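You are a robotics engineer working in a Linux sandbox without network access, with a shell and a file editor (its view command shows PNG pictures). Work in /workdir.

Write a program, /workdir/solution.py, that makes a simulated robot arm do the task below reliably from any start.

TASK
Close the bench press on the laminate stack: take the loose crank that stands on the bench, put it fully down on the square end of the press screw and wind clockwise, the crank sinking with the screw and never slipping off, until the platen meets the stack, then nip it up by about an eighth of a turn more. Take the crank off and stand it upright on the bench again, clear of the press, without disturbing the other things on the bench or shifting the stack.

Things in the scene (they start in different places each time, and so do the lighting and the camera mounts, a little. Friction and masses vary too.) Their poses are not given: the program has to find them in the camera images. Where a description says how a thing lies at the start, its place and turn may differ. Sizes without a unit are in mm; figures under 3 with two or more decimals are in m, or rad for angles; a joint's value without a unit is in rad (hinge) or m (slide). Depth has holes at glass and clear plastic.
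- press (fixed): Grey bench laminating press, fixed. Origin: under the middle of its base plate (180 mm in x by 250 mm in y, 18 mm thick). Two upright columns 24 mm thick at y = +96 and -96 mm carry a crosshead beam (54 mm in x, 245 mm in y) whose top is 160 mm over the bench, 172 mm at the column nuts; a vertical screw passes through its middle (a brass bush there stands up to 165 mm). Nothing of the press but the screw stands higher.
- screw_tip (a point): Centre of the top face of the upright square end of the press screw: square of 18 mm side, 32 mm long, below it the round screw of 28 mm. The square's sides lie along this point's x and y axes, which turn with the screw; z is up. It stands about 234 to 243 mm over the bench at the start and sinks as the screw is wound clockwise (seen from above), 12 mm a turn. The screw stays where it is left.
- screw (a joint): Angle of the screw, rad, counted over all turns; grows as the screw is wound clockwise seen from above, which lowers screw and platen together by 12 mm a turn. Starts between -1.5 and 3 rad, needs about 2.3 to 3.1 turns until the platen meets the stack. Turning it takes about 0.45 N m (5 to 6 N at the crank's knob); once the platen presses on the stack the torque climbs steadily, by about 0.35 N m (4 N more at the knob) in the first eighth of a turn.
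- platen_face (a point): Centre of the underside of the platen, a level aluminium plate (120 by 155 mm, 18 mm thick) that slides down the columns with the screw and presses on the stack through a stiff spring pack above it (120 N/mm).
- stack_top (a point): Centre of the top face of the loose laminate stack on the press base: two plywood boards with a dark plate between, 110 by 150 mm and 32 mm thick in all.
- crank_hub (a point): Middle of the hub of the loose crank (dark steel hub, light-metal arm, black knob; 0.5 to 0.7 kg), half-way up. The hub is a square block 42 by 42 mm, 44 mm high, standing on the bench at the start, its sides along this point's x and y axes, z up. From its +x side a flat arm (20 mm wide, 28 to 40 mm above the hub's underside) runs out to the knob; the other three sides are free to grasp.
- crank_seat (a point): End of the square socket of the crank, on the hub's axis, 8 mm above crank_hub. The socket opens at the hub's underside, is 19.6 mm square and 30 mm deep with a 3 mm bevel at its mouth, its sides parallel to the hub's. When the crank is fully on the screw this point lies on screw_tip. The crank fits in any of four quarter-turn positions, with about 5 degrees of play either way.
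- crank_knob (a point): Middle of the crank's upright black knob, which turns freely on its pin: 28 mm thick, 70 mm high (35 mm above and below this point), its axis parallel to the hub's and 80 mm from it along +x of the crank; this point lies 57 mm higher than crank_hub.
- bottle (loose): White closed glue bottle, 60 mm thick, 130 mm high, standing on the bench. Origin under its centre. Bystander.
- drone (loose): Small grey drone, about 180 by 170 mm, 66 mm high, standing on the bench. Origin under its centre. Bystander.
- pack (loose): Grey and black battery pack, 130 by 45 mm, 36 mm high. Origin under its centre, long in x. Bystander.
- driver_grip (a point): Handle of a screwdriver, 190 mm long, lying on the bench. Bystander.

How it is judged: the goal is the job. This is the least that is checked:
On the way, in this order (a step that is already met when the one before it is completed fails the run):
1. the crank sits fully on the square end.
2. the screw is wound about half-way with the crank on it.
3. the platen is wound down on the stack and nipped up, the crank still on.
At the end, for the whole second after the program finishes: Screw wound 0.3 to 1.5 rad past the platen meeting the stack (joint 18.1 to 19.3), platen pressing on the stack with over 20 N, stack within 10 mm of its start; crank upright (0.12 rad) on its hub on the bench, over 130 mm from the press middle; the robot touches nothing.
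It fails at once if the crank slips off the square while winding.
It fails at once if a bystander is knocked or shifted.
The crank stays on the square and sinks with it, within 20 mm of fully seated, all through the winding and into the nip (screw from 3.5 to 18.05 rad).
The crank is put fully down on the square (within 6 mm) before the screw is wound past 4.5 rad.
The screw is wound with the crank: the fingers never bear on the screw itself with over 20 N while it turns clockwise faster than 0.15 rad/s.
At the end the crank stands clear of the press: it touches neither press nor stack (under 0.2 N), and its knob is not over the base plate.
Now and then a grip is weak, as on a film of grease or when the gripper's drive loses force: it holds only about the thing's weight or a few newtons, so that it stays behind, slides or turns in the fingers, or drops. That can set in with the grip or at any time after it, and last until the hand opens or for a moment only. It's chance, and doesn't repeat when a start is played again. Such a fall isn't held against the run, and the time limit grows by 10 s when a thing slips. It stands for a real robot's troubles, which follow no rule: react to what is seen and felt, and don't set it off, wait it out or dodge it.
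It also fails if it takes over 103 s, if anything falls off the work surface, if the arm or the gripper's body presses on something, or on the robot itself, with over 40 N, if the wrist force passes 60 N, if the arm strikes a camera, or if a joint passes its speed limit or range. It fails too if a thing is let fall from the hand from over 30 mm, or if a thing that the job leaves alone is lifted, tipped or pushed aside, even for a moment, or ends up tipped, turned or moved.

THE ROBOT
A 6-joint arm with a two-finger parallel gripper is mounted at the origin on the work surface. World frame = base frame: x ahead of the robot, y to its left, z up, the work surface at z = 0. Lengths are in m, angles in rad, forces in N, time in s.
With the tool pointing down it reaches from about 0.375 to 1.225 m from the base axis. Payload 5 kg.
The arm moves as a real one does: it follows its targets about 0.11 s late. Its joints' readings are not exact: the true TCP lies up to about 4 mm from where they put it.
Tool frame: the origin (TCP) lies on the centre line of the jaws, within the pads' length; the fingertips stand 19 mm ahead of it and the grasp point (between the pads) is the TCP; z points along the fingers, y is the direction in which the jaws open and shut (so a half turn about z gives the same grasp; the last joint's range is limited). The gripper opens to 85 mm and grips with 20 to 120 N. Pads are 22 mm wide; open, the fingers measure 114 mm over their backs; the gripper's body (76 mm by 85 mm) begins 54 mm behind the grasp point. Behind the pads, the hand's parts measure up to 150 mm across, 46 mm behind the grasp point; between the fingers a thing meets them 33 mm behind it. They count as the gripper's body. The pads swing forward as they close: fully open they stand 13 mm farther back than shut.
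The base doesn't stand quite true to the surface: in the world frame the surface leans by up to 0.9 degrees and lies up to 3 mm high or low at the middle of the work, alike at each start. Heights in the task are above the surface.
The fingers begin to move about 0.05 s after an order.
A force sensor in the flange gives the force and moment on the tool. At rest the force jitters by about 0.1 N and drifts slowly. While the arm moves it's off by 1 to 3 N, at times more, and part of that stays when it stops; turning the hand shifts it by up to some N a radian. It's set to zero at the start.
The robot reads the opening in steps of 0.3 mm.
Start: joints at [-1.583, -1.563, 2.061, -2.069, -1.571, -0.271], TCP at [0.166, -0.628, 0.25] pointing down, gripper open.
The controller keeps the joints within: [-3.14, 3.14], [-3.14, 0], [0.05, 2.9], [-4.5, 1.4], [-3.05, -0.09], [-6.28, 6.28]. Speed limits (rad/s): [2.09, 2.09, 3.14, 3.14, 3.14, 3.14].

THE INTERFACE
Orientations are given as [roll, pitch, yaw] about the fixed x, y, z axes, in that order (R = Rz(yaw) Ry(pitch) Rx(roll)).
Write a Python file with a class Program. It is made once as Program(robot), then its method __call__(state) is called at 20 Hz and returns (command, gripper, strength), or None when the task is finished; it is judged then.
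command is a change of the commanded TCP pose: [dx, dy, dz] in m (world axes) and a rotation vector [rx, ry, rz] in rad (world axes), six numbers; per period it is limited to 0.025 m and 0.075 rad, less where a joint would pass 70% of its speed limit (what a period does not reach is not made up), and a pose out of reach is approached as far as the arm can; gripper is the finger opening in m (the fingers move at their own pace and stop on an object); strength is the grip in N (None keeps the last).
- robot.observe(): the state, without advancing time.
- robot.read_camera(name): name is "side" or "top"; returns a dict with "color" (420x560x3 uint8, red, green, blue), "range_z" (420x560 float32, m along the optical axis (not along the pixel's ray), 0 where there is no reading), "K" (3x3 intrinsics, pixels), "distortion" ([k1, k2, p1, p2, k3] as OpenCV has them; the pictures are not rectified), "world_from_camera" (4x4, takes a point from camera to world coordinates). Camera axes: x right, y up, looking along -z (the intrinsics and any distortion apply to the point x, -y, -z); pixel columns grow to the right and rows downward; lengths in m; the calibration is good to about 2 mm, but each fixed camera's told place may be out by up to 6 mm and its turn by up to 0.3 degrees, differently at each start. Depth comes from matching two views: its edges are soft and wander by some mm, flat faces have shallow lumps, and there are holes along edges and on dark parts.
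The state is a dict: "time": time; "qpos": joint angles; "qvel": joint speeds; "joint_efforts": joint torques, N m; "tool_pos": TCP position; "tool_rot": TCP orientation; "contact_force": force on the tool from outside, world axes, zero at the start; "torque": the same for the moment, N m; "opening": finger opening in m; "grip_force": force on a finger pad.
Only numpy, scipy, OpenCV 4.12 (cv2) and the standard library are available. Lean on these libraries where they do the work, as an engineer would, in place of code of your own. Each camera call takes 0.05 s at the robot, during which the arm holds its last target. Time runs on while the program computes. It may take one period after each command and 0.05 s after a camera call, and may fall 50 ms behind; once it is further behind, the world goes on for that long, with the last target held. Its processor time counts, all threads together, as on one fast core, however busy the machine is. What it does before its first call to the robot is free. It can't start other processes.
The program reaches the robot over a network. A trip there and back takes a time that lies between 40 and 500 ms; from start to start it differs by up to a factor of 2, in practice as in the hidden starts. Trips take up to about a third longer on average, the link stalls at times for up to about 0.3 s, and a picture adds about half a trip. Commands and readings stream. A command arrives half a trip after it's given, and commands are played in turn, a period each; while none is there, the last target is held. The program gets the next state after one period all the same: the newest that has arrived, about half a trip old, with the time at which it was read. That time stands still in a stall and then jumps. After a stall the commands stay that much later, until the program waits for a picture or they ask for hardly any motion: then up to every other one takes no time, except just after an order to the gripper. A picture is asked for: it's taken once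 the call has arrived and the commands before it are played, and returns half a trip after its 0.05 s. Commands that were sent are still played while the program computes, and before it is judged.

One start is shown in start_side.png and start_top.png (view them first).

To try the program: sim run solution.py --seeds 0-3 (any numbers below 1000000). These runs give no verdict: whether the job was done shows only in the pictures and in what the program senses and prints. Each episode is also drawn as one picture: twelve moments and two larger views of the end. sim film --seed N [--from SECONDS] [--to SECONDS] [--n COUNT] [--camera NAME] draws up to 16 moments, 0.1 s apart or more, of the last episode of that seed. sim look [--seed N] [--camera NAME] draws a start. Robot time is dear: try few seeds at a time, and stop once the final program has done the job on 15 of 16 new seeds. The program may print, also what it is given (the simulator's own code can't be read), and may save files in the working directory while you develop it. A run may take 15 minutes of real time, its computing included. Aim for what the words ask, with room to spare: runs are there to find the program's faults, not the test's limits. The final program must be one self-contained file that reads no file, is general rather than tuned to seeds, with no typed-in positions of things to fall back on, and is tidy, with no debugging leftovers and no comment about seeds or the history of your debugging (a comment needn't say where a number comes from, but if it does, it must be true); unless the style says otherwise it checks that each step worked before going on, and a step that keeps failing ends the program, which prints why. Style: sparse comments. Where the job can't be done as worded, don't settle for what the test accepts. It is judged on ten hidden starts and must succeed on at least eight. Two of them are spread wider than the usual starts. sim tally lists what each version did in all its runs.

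View /workdir/start_side.png

View /workdir/start_top.png

```bash
cd /workdir; ls -la; sim --help; sim run --help; sim look --help; sim film --help; nproc; python3 -c "import cv2,scipy,numpy;print(cv2.__version__,scipy.__version__,numpy.__version__)"; python3 -c "import matplotlib"
```

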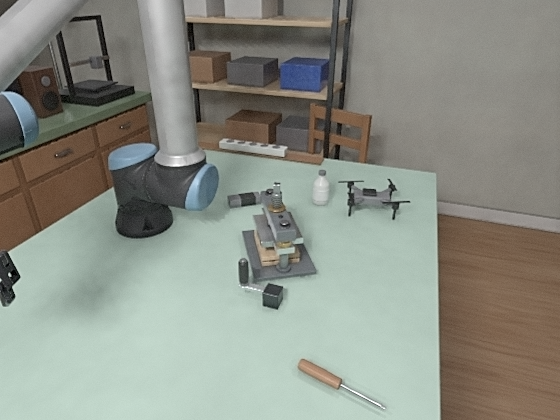

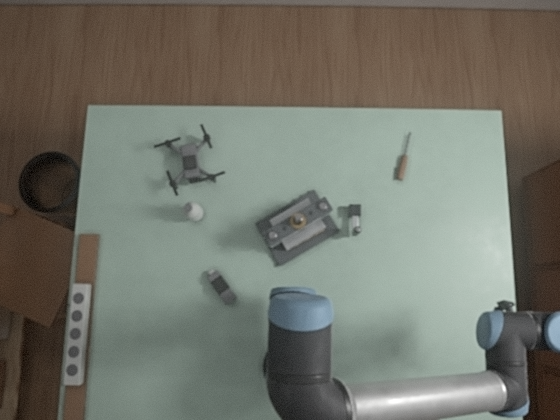

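```text
total 620
drwxr-xr-x  3 agent agent   4096 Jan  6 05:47 .
drwxr-xr-x 23 root  root    4096 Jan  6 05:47 ..
drwxr-xr-x  2 agent agent   4096 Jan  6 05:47 pics
-rw-r--r--  1 agent agent 319380 Jan  1  1970 start_side.png
-rw-r--r--  1 agent agent 302742 Jan  1  1970 start_top.png
usage: sim [-h] {run,look,film,tally} ...

positional arguments:
  {run,look,film,tally}

options:
  -h, --help            show this help message and exit
usage: sim run [-h] [--seeds SEEDS] [--film] program

positional arguments:
  program

options:
  -h, --help     show this help message and exit
  --seeds SEEDS
  --film
usage: sim look [-h] [--seed SEED] [--camera CAMERA]

options:
  -h, --help       show this help message and exit
  --seed SEED
  --camera CAMERA
usage: sim film [-h] [--seed SEED] [--from START] [--to STOP] [--n N]
                [--camera CAMERA]

options:
  -h, --help       show this help message and exit
  --seed SEED
  --from START
  --to STOP
  --n N
  --camera CAMERA
4
4.12.0 1.16.1 2.3.5
Traceback (most recent call last):
  File "<string>", line 1, in <module>
    import matplotlib
ModuleNotFoundError: No module named 'matplotlib'
```

```bash
cd /workdir; mkdir -p data; cat > grab.py <<'E'
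import numpy as np, pickle, os, time
class Program:
    def __init__(s, robot):
        s.r=robot; s.n=0
    def __call__(s, st):
        out={'st':st,'side':[],'top':[]}
        print(st)
        for i in range(3):
            for c in ('side','top'):
                out[c].append(s.r.read_camera(c)); print(c, s.r.observe()['time'])
        k=len([f for f in os.listdir('/workdir/data') if f.startswith('s')])
        pickle.dump(out,open('/workdir/data/s%d.pkl'%k,'wb'))
        return None
E
time sim run grab.py --seeds 0; ls data pics; sim tally
```

```text
seed 0: ran (3.06 s)
  peaks (forces smoothed over 0.04 s; joint_speed as a share of its limit): {'wrist_N': 0.03, 'joint_speed': 0.0}
  printed:
    {'time': 0.0, 'qpos': array([-1.5830056 , -1.56330287,  2.06121039, -2.06879797, -1.57080058,
           -0.27101441]), 'qvel': array([ 6.27055857e-04, -9.79643045e-05, -7.16855284e-04, -5.66477020e-04,
           -2.86820693e-04,  3.34953907e-05]), 'joint_efforts': array([ 2.98535271e-01, -4.29568570e+01, -4.12131875e+01, -4.11127289e+00,
           -1.10039351e-02,  2.19031723e-03]), 'tool_pos': array([ 0.16633952, -0.62836798,  0.25034124]), 'tool_rot': array([ 3.14156336e+00, -8.95503422e-05, -1.31199119e+00]), 'contact_force': array([0., 0., 0.]), 'torque': array([-3.11766288e-05, -4.38665128e-04,  2.65353098e-04]), 'grip_force': 0.0, 'opening': 0.085408}
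    side 0.2
    top 0.55
    side 0.8417
    top 1.1167
    side 1.3667
    top 1.6833
1 run
data:
s0.pkl

pics:
version 1, grab.py: 1 runs, on seeds 0; peak wrist force 0 N, highest fall 0 mm, largest shift of a thing to be left alone 0 mm
The program as it stands hasn't run.

real	0m5.628s
user	0m0.049s
sys	0m0.004s
```

```bash
cd /workdir; sed -i 's/        print(st)//; s/; print(c, .*//' grab.py; sim run grab.py --seeds 1-11 | grep seed; ls data
cat > v.py <<'E'
import pickle,numpy as np,cv2
np.set_printoptions(precision=4,suppress=True)
D=[pickle.load(open(f'data/s{i}.pkl','rb')) for i in range(12)]
for c in('side','top'):
    for d in D[:2]:
        x=d[c][0]; print(x['K'],x['distortion'],x['world_from_camera'],sep='\n')
    im=np.vstack([np.hstack([D[3*r+k][c][0]['color'] for k in range(3)]) for r in range(4)])
    cv2.imwrite(f'all_{c}.png',im[...,::-1])
E
python3 v.py
```

View /workdir/all_side.png

View /workdir/all_top.png

```text
seed 1: ran (2.63 s)
seed 2: ran (2.78 s)
seed 3: ran (2.89 s)
seed 4: ran (2.78 s)
seed 5: ran (2.86 s)
seed 6: ran (2.68 s)
seed 7: ran (2.63 s)
seed 8: ran (2.86 s)
seed 9: ran (2.7 s)
seed 10: ran (2.53 s)
seed 11: ran (2.6 s)
s0.pkl
s1.pkl
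s10.pkl
s11.pkl
s2.pkl
s3.pkl
s4.pkl
s5.pkl
s6.pkl
s7.pkl
s8.pkl
s9.pkl
[[397.7079   0.     277.7986]
 [  0.     397.7079 203.1946]
 [  0.       0.       1.    ]]
[0.0007 0.     0.     0.     0.    ]
[[ 0.9585 -0.1402  0.2482  0.792 ]
 [ 0.285   0.4473 -0.8478 -0.9662]
 [ 0.0079  0.8833  0.4687  0.691 ]
 [ 0.      0.      0.      1.    ]]
[[397.7079   0.     277.7986]
 [  0.     397.7079 203.1946]
 [  0.       0.       1.    ]]
[0.0007 0.     0.     0.     0.    ]
[[ 0.9477 -0.1521  0.2806  0.8072]
 [ 0.3192  0.4508 -0.8336 -0.9787]
 [ 0.0002  0.8796  0.4758  0.7201]
 [ 0.      0.      0.      1.    ]]
[[452.7102   0.     288.9897]
 [  0.     452.7102 211.5209]
 [  0.       0.       1.    ]]
[-0.0303  0.      0.      0.      0.    ]
[[-0.0073  0.9838 -0.1792  0.2434]
 [-0.9999 -0.0051  0.0126  0.0149]
 [ 0.0115  0.1793  0.9837  1.6083]
 [ 0.      0.      0.      1.    ]]
[[452.7102   0.     288.9897]
 [  0.     452.7102 211.5209]
 [  0.       0.       1.    ]]
[-0.0303  0.      0.      0.      0.    ]
[[ 0.0118  0.9824 -0.1864  0.2269]
 [-0.9999  0.0118 -0.0013  0.0127]
 [ 0.0009  0.1864  0.9825  1.6328]
 [ 0.      0.      0.      1.    ]]
```

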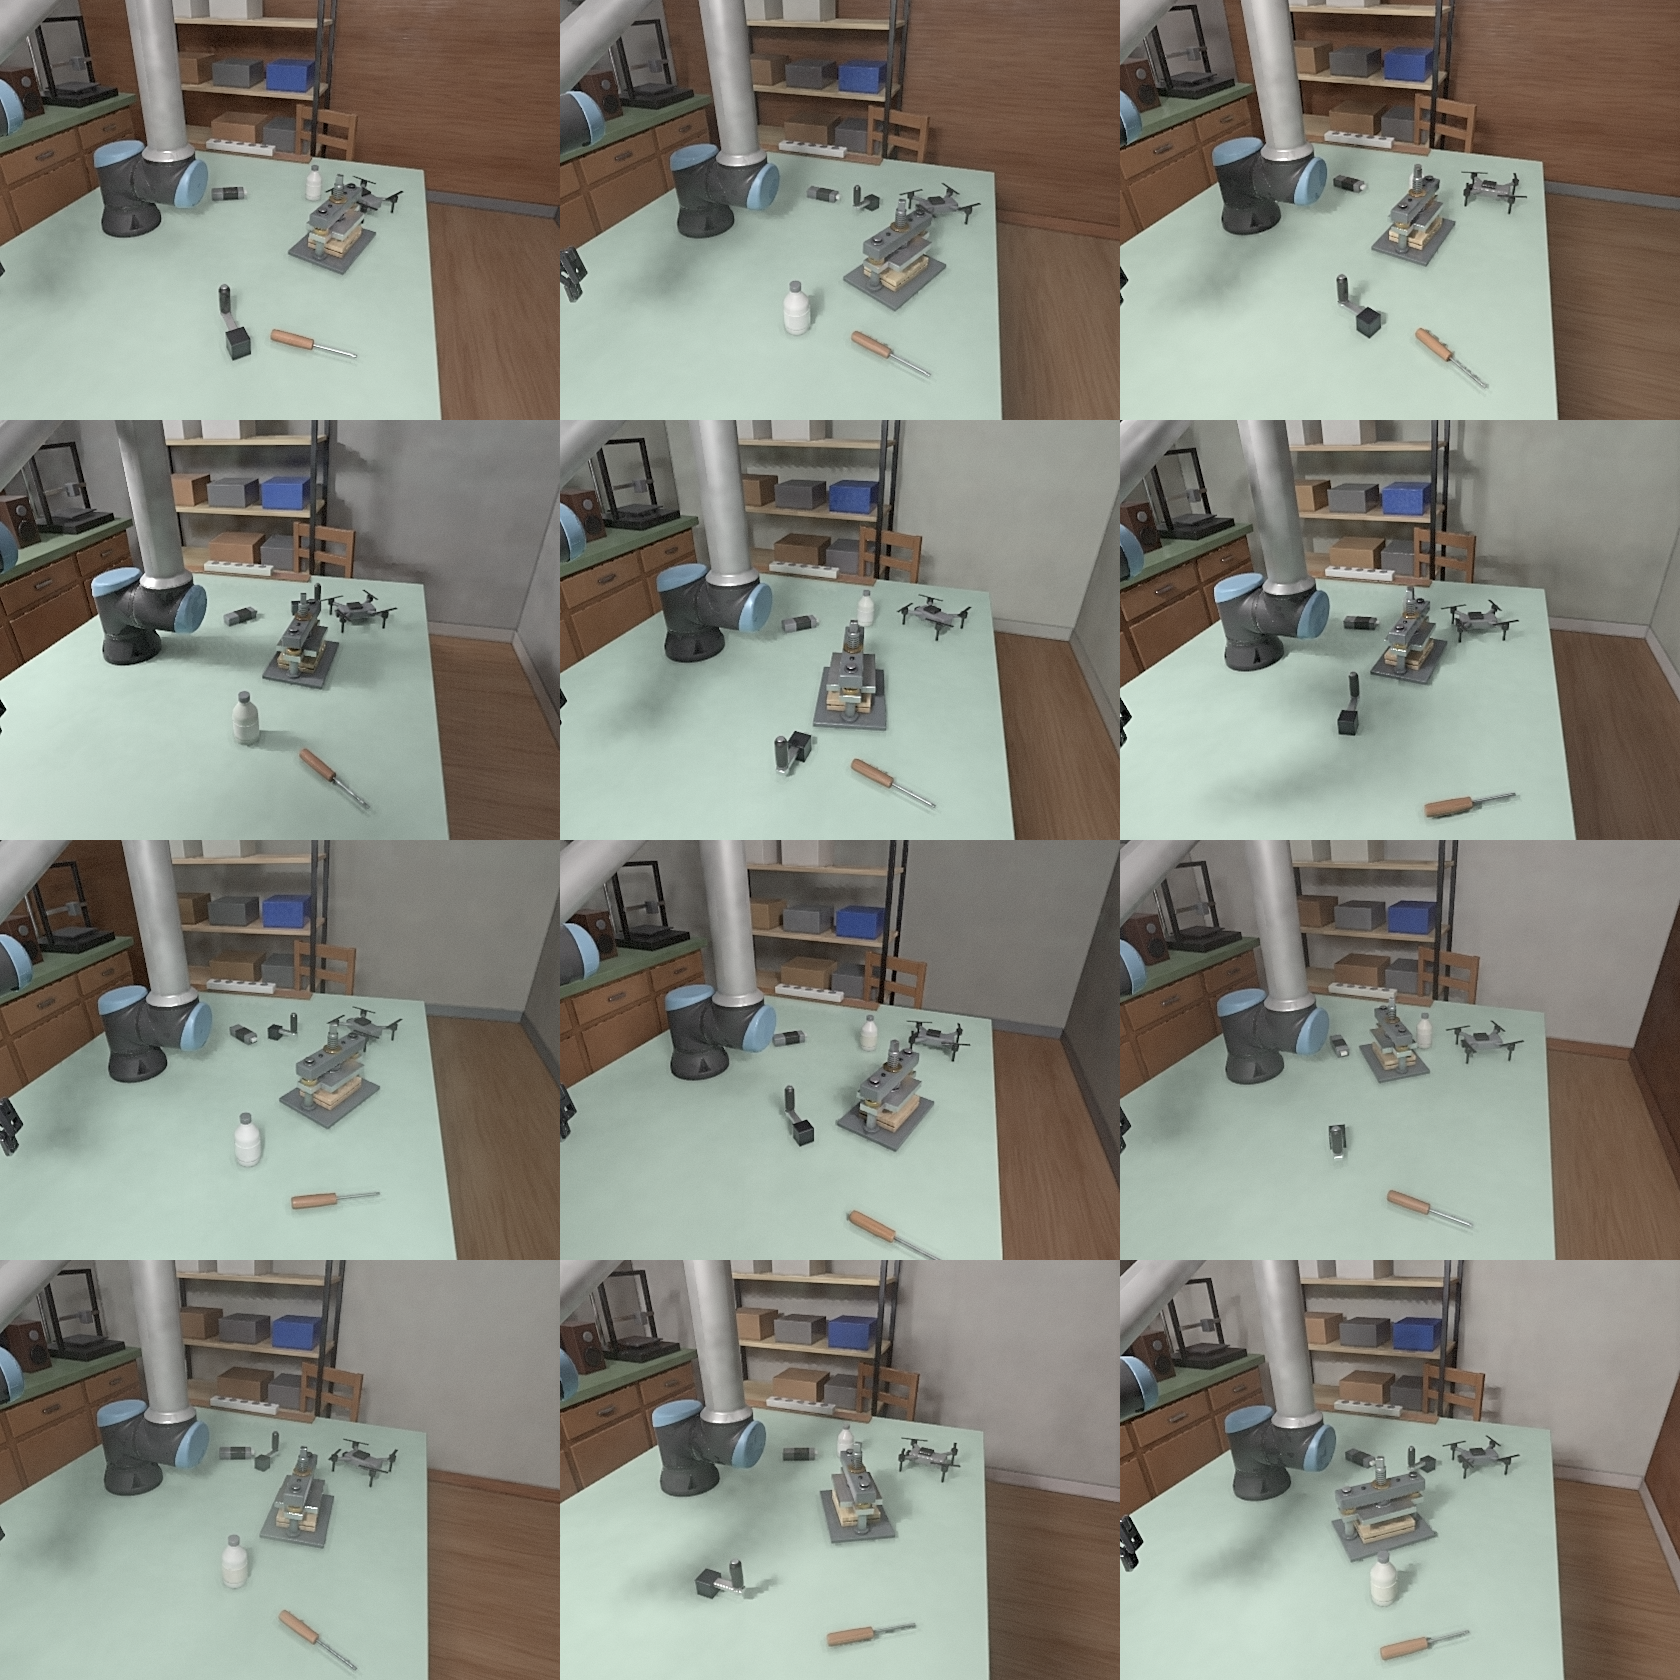

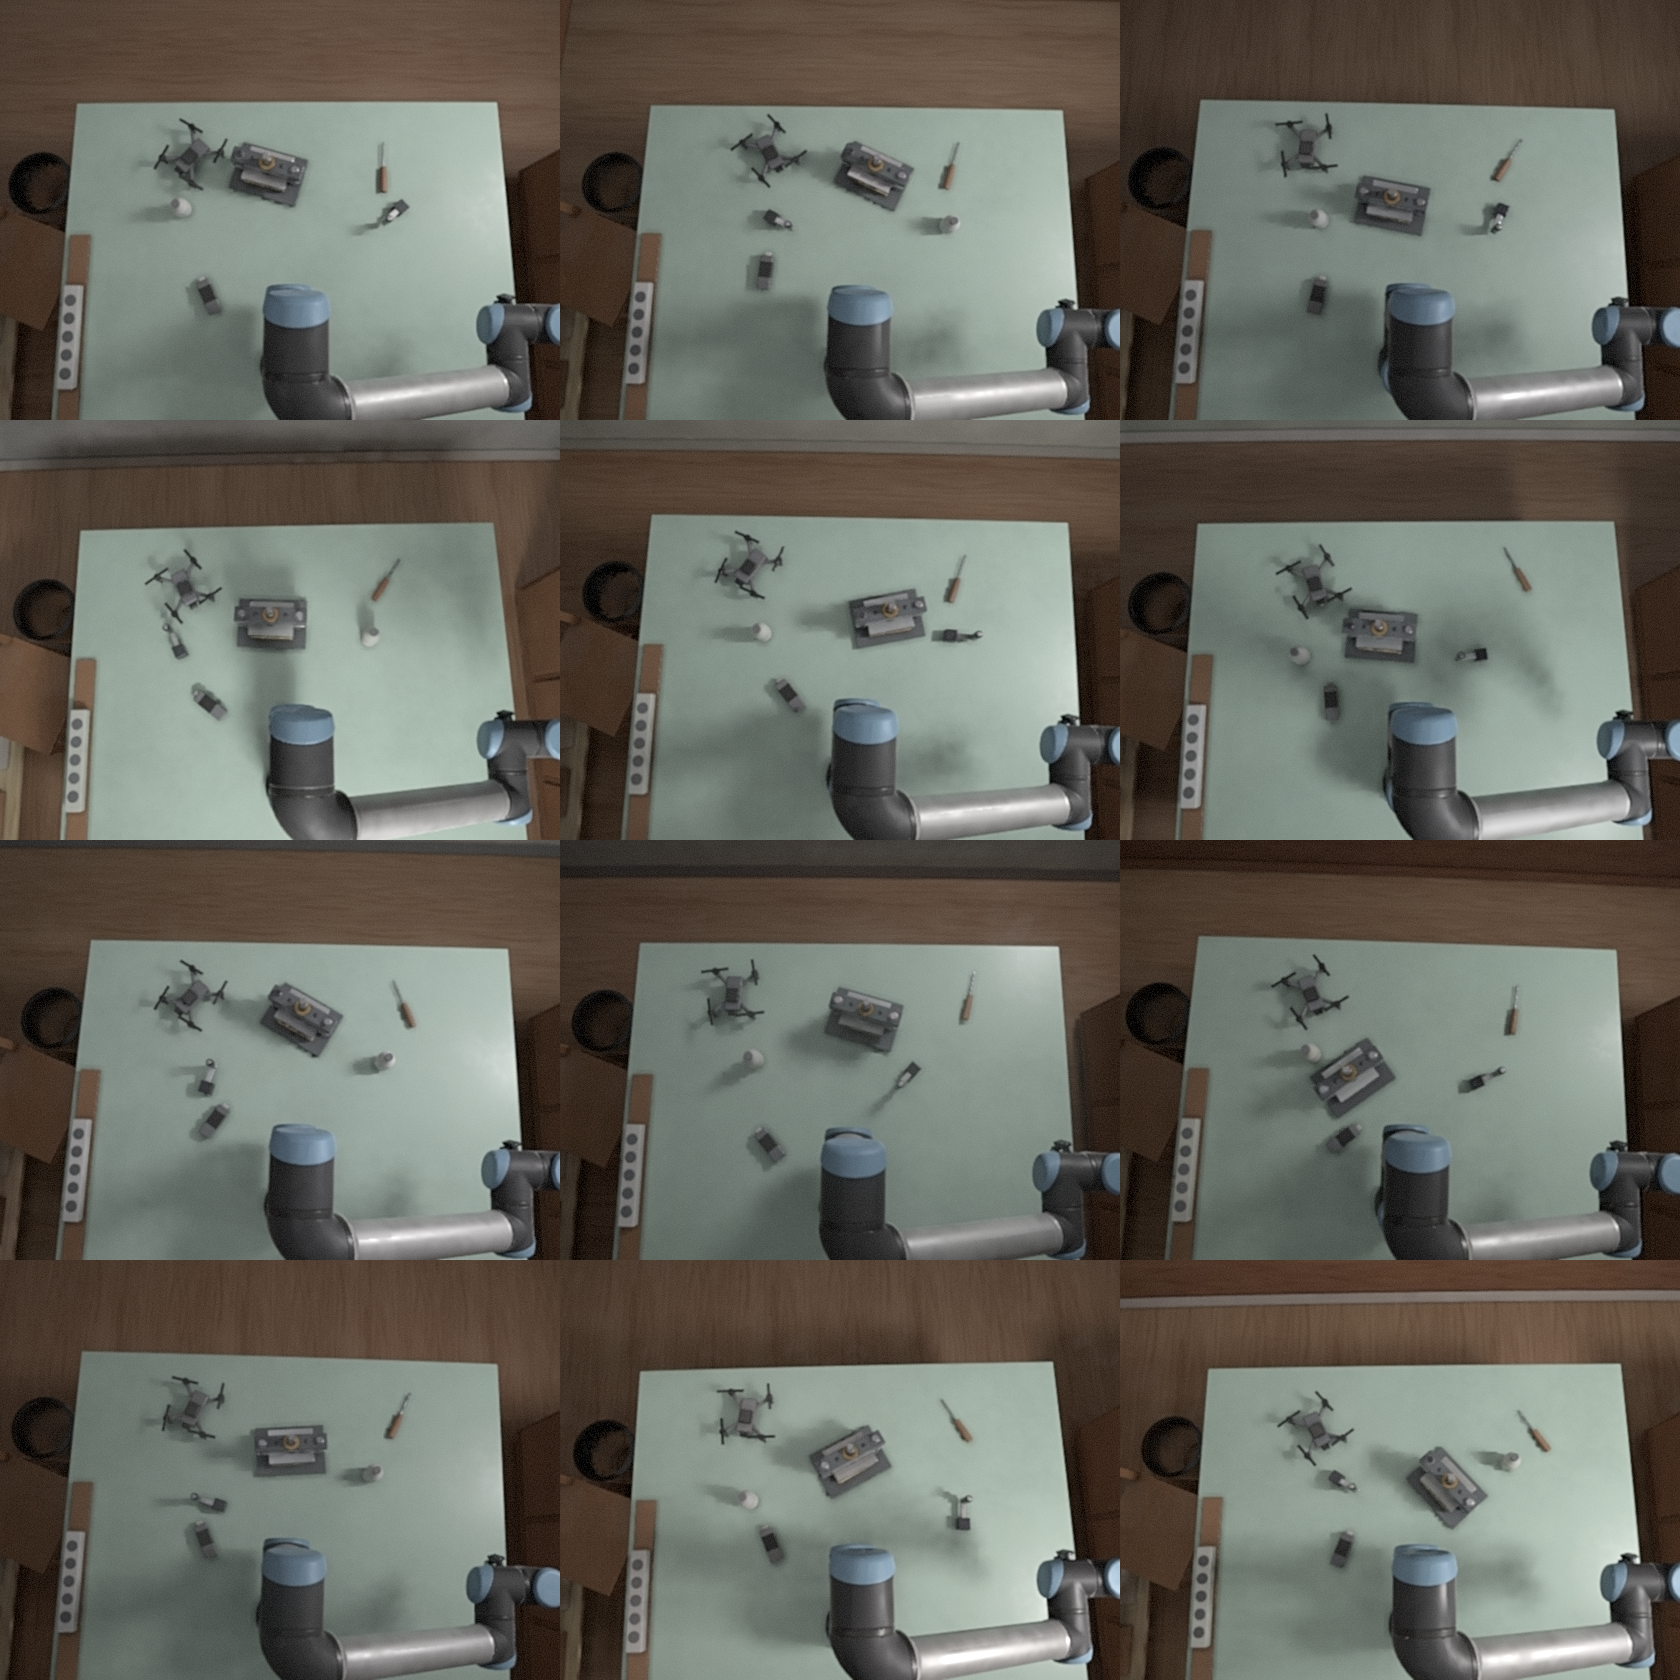

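```bash
cd /workdir; cat > u.py <<'E'
import pickle,numpy as np,cv2
np.set_printoptions(precision=4,suppress=True,linewidth=160)
def load(i): return pickle.load(open(f'data/s{i}.pkl','rb'))
def cloud(x):
    h,w=x['range_z'].shape
    uv=np.stack(np.meshgrid(np.arange(w),np.arange(h)),-1).reshape(-1,1,2).astype(np.float32)
    n=cv2.undistortPoints(uv,x['K'],np.array(x['distortion'])).reshape(h,w,2)
    z=x['range_z']; P=np.stack([n[...,0]*z,-n[...,1]*z,-z],-1); T=x['world_from_camera']
    return P@T[:3,:3].T+T[:3,3], z>0
def plane(P,ok):
    p=P[ok&(P[...,0]>.25)&(P[...,0]<.95)&(abs(P[...,1])<.6)&(abs(P[...,2])<.03)]
    A=np.c_[p[:,:2]-[.6,0],np.ones(len(p))]; m=np.ones(len(p),bool)
    for t in(.01,.005,.004):
        c=np.linalg.lstsq(A[m],p[m,2],rcond=None)[0]; r=A@c-p[:,2]; m=abs(r)<t
    return c,r[m].std()
E
cat > v.py <<'E'
from u import *
rows=[]
for i in range(12):
    d=load(i); row=[]
    for c in('side','top'):
        x=d[c][0];P,ok=cloud(x);pl,s=plane(P,ok)
        H=P[...,2]-((P[...,:2]-[.6,0])@pl[:2]+pl[2])
        m=ok&(H>.2)&(H<.26)&(P[...,0]>.35)&(P[...,0]<.95)&(abs(P[...,1])<.4)
        print(i,c,pl,round(s,4),m.sum(),P[m].mean(0),H[m].max(), np.std((d[c][1]['range_z']-x['range_z'])[ok&(d[c][1]['range_z']>0)&(abs(H)<.005)]))
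        v,u=np.argwhere(m).mean(0).astype(int)
        col=np.mean([y['color'] for y in d[c]],0)[...,::-1].astype(np.uint8)
        hh=cv2.applyColorMap(np.clip((H-.14)/.11*255,0,255).astype(np.uint8),cv2.COLORMAP_JET);hh[~ok]=0
        for im,f in((col,cv2.INTER_CUBIC),(hh,0)): row.append(cv2.resize(im[v-16:v+16,u-16:u+16],None,fx=7,fy=7,interpolation=f))
        if i in(1,2):
            hh=cv2.applyColorMap(np.clip((H+.01)/.14*255,0,255).astype(np.uint8),cv2.COLORMAP_JET);hh[~ok]=0
            cv2.imwrite(f'h{i}{c}.png',cv2.resize(hh[110:370,130:430],None,fx=3,fy=3,interpolation=0))
    rows.append(np.hstack(row))
cv2.imwrite('a.png',np.hstack([np.vstack(rows[:6]),np.vstack(rows[6:])]))
cv2.imwrite('b.png',np.vstack([np.hstack([cv2.imread(f'h{i}{c}.png') for c in('side','top')]) for i in(1,2)]))
E
python3 v.py
```

View /workdir/a.png

View /workdir/b.png

```text
0 side [-0.0035 -0.0087  0.002 ] 0.0017 76 [0.67   0.0623 0.2154] 0.23140495064680094 0.0040166397
0 top [ 0.0016 -0.0095  0.0082] 0.0022 46 [0.6714 0.0702 0.2261] 0.2392383204804786 0.0049785064
1 side [-0.0002 -0.0084 -0.001 ] 0.0017 83 [ 0.6743 -0.0762  0.2171] 0.23970684662152103 0.0041140104
1 top [-0.001  -0.0112 -0.0025] 0.0022 53 [ 0.6726 -0.07    0.2184] 0.24103286523206777 0.0051253
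2 side [ 0.0061 -0.0096 -0.0041] 0.0017 99 [0.5558 0.0572 0.2141] 0.23886219543645124 0.0040532947
2 top [ 0.0054 -0.0099  0.0002] 0.0022 48 [0.5544 0.059  0.221 ] 0.2413313943430503 0.00511691
3 side [-0.0004 -0.0117 -0.0048] 0.0017 62 [0.5695 0.0621 0.2049] 0.22954336625151747 0.0040379865
3 top [ 0.0001 -0.0055 -0.0026] 0.0022 40 [0.5648 0.0774 0.2134] 0.23564879257763133 0.0051123
4 side [ 0.0021 -0.0159 -0.0066] 0.0017 110 [ 0.5662 -0.1092  0.2108] 0.23536137558431916 0.004046418
4 top [ 0.0021 -0.0131  0.0011] 0.0022 52 [ 0.5607 -0.1079  0.2237] 0.2429454966163382 0.0051063923
5 side [ 0.0024 -0.0086  0.0012] 0.0017 77 [0.5099 0.0961 0.2191] 0.23912600464311434 0.0039924765
5 top [-0.0002 -0.0096 -0.0005] 0.0022 65 [0.5084 0.0974 0.2215] 0.2441110722880417 0.005009249
6 side [ 0.0012 -0.0108  0.001 ] 0.0017 90 [ 0.651  -0.0202  0.217 ] 0.2358091909416976 0.0039723148
6 top [ 0.0059 -0.0116  0.0065] 0.0022 50 [ 0.6482 -0.0149  0.2265] 0.2418261397057631 0.0049647563
7 side [ 0.0048 -0.0119 -0.002 ] 0.0017 103 [ 0.6633 -0.0537  0.2175] 0.23844214741298858 0.0041849017
7 top [ 0.0017 -0.015   0.0073] 0.0022 53 [ 0.6553 -0.0571  0.2253] 0.23869383233556027 0.005063292
8 side [-0.0003 -0.0136 -0.0038] 0.0017 40 [0.4291 0.1843 0.2087] 0.23366825933136626 0.0041434034
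8 top [-0.001  -0.0107  0.0067] 0.0022 42 [0.4315 0.1845 0.2248] 0.23802228392783506 0.005018177
9 side [-0.0012 -0.007   0.0048] 0.0018 87 [ 0.5854 -0.007   0.2212] 0.23723967825497957 0.0040902635
9 top [-0.0006 -0.0065 -0.0027] 0.0022 43 [ 0.579  -0.0072  0.2129] 0.23449111997346334 0.0051211854
10 side [-0.0013 -0.0075 -0.0013] 0.0018 90 [ 0.5718 -0.0029  0.2162] 0.24181403552738814 0.004173364
10 top [ 0.0033 -0.0105  0.0004] 0.0022 64 [0.5773 0.0007 0.222 ] 0.2472642543887836 0.0051412564
11 side [ 0.0016 -0.0098  0.0001] 0.0018 110 [ 0.4756 -0.116   0.221 ] 0.24312282255690712 0.0042021647
11 top [-0.0023 -0.0109  0.0046] 0.0022 48 [ 0.4644 -0.1084  0.2262] 0.23815830141824737 0.0051456266
```

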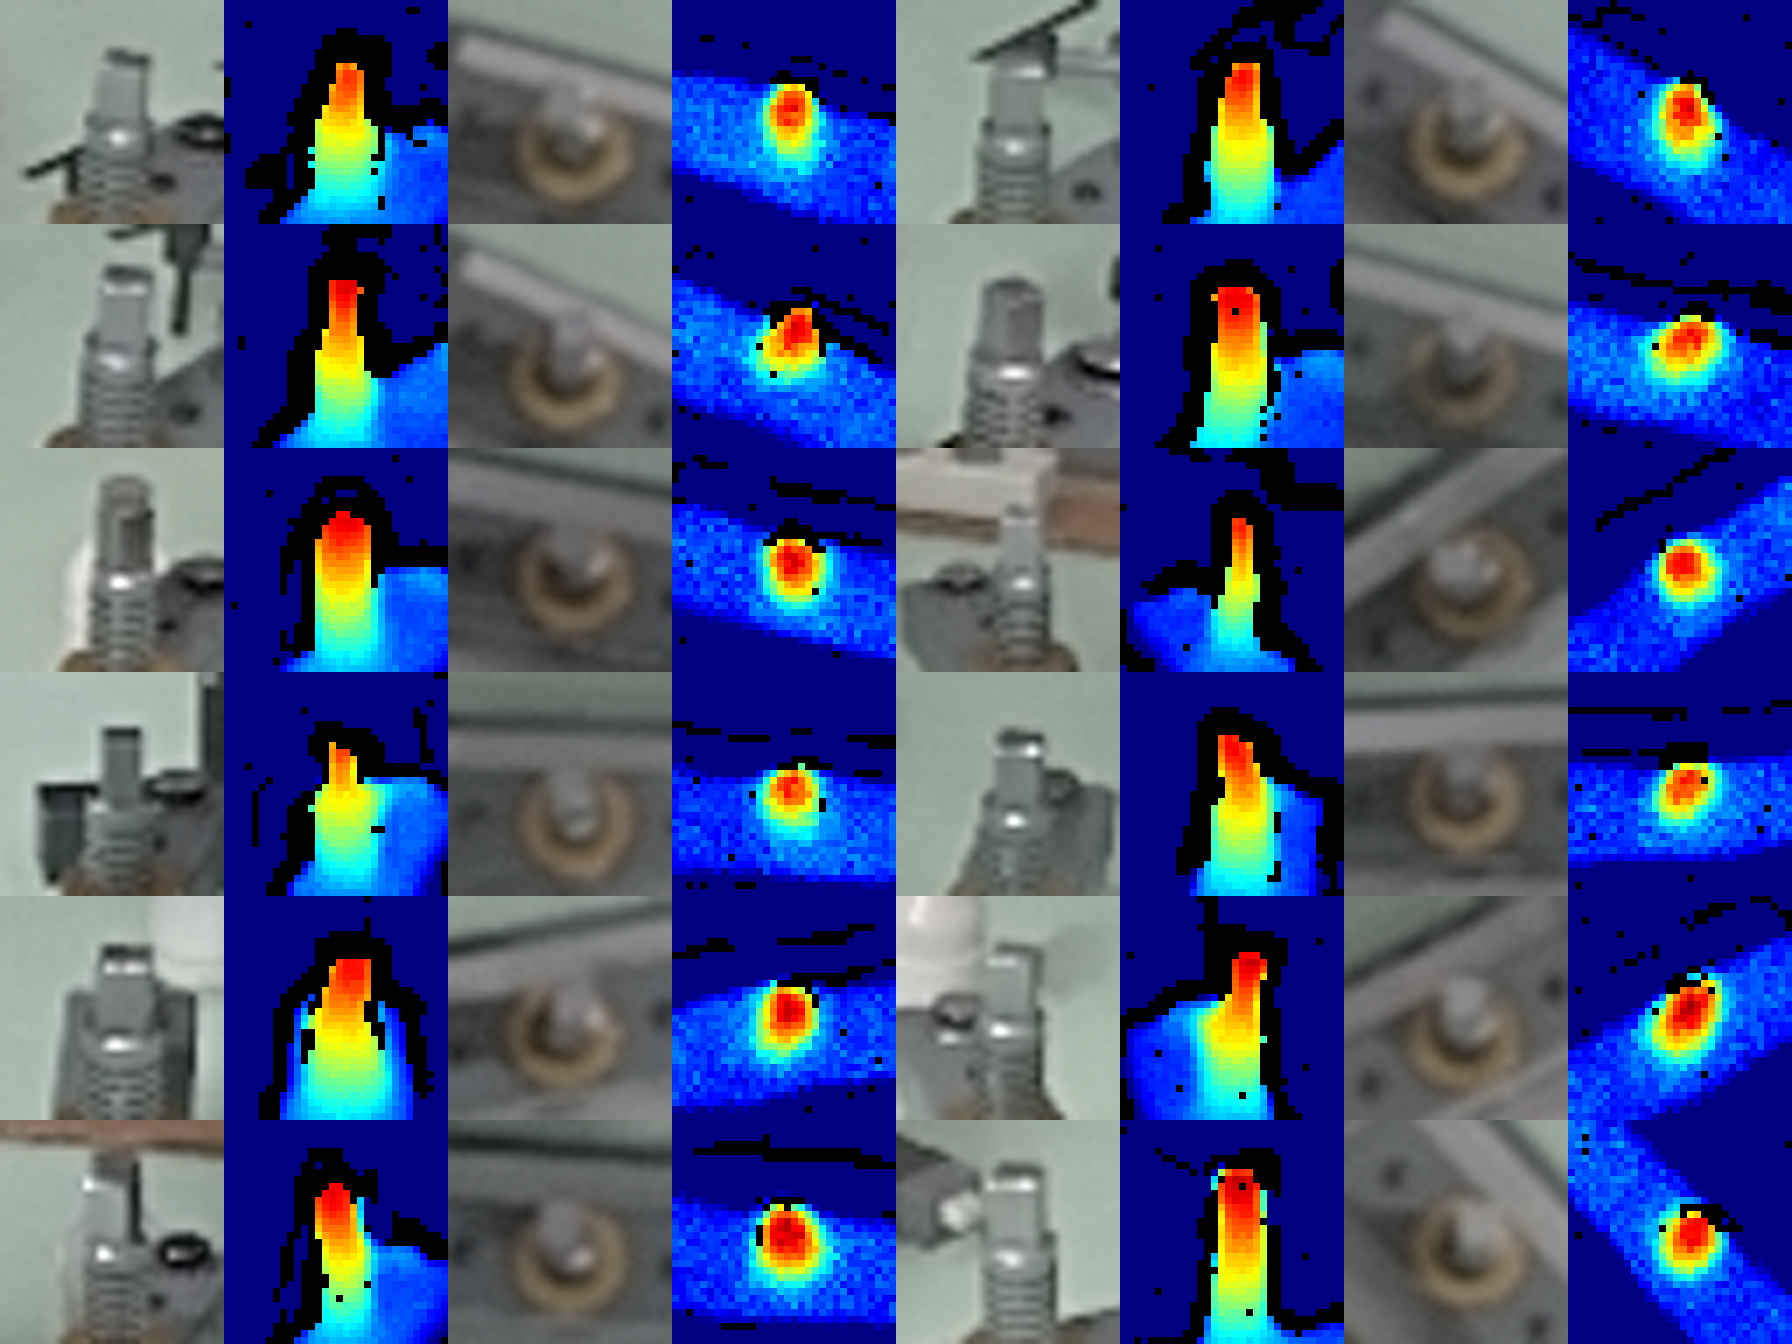

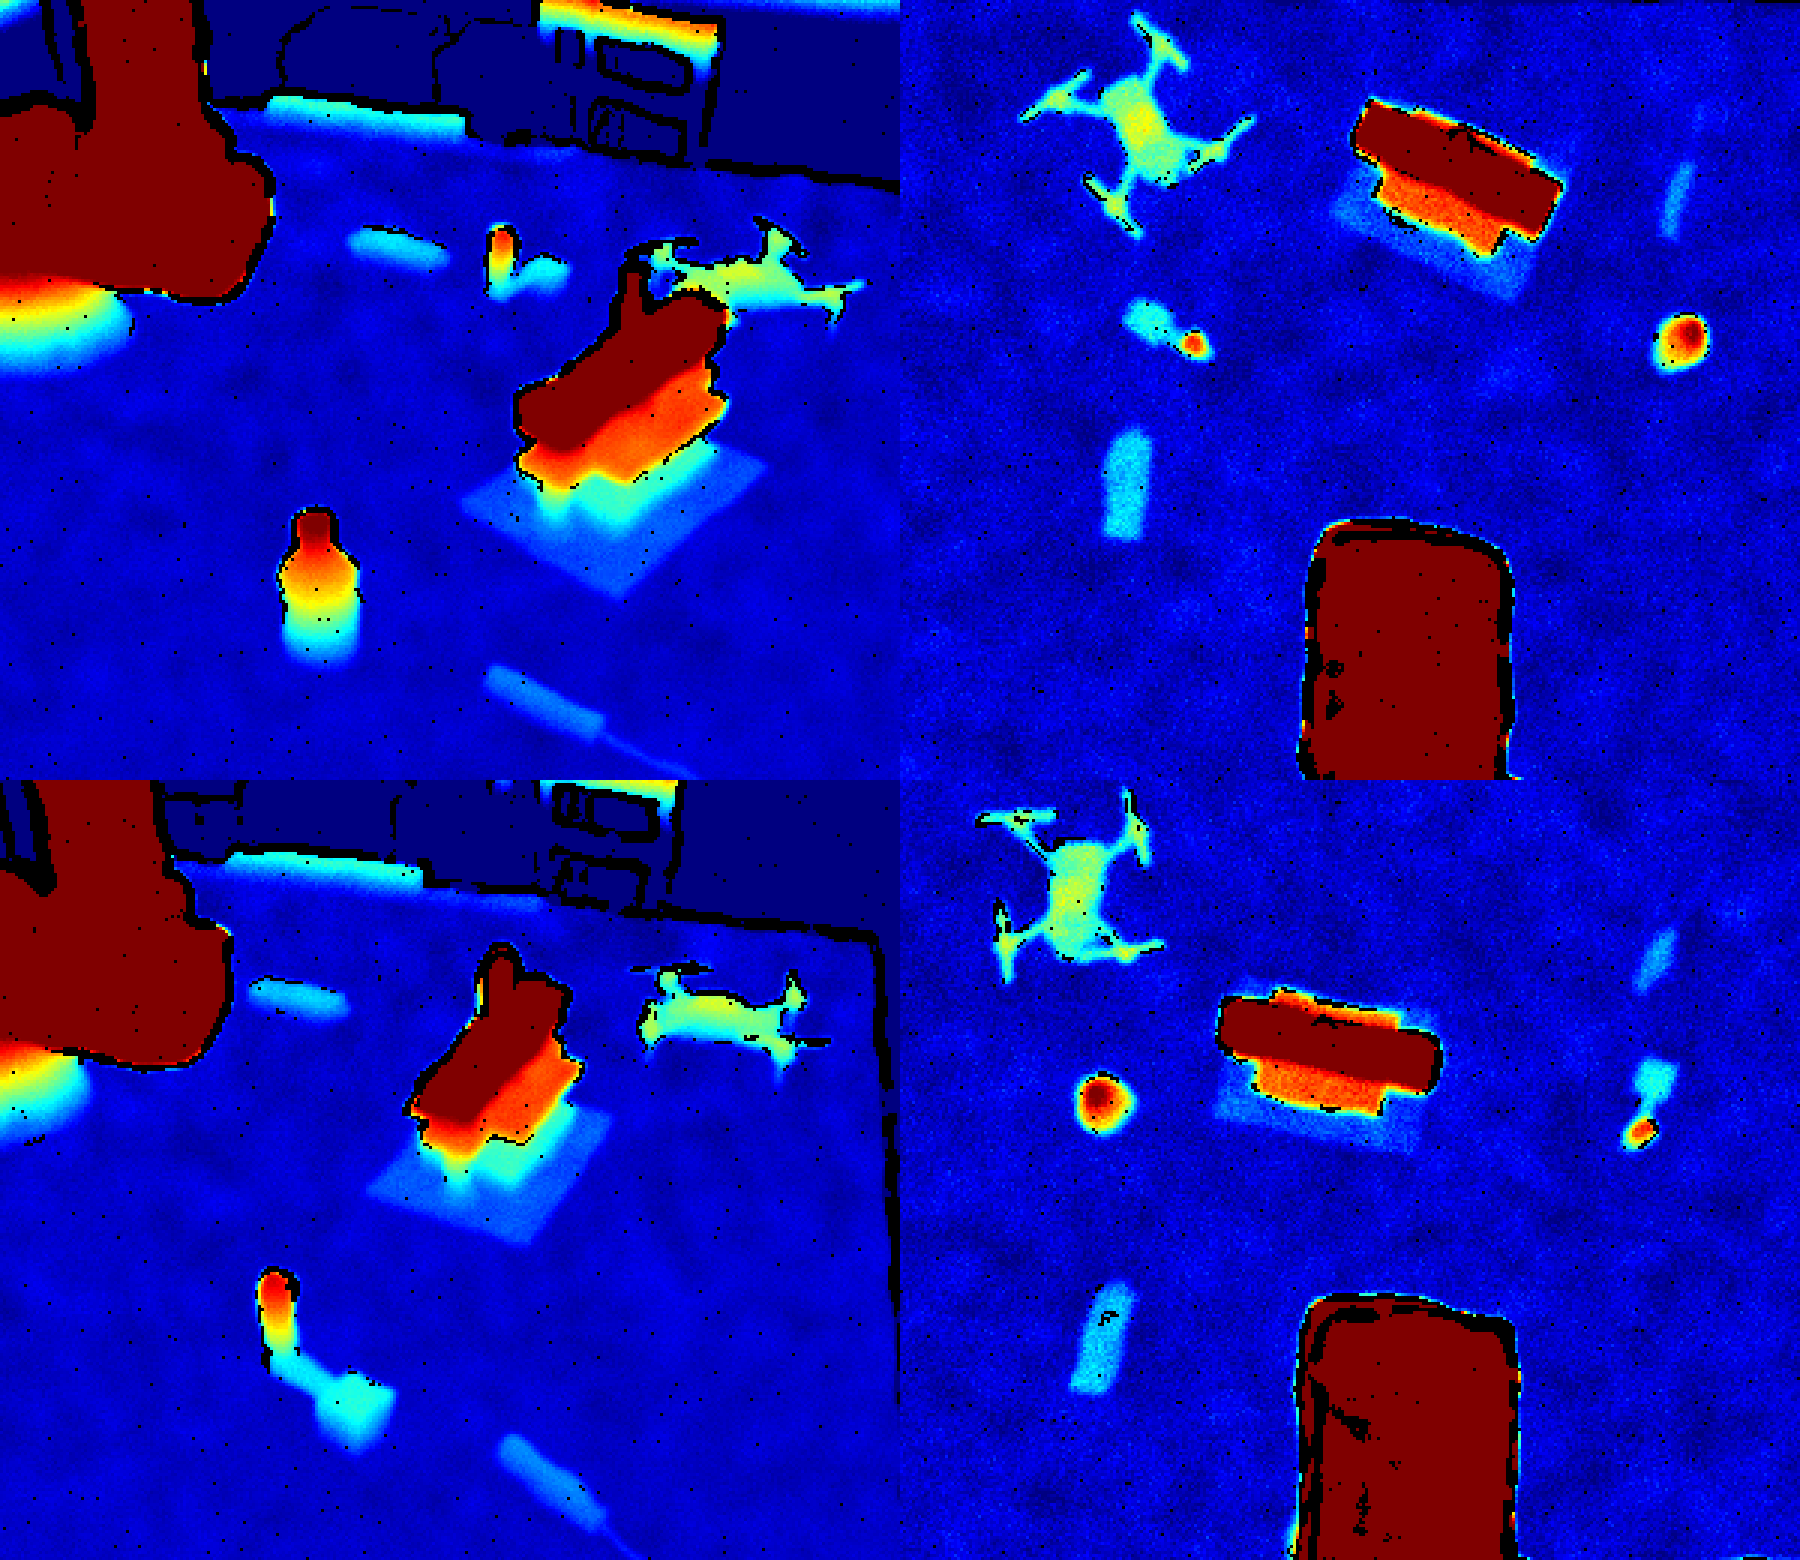

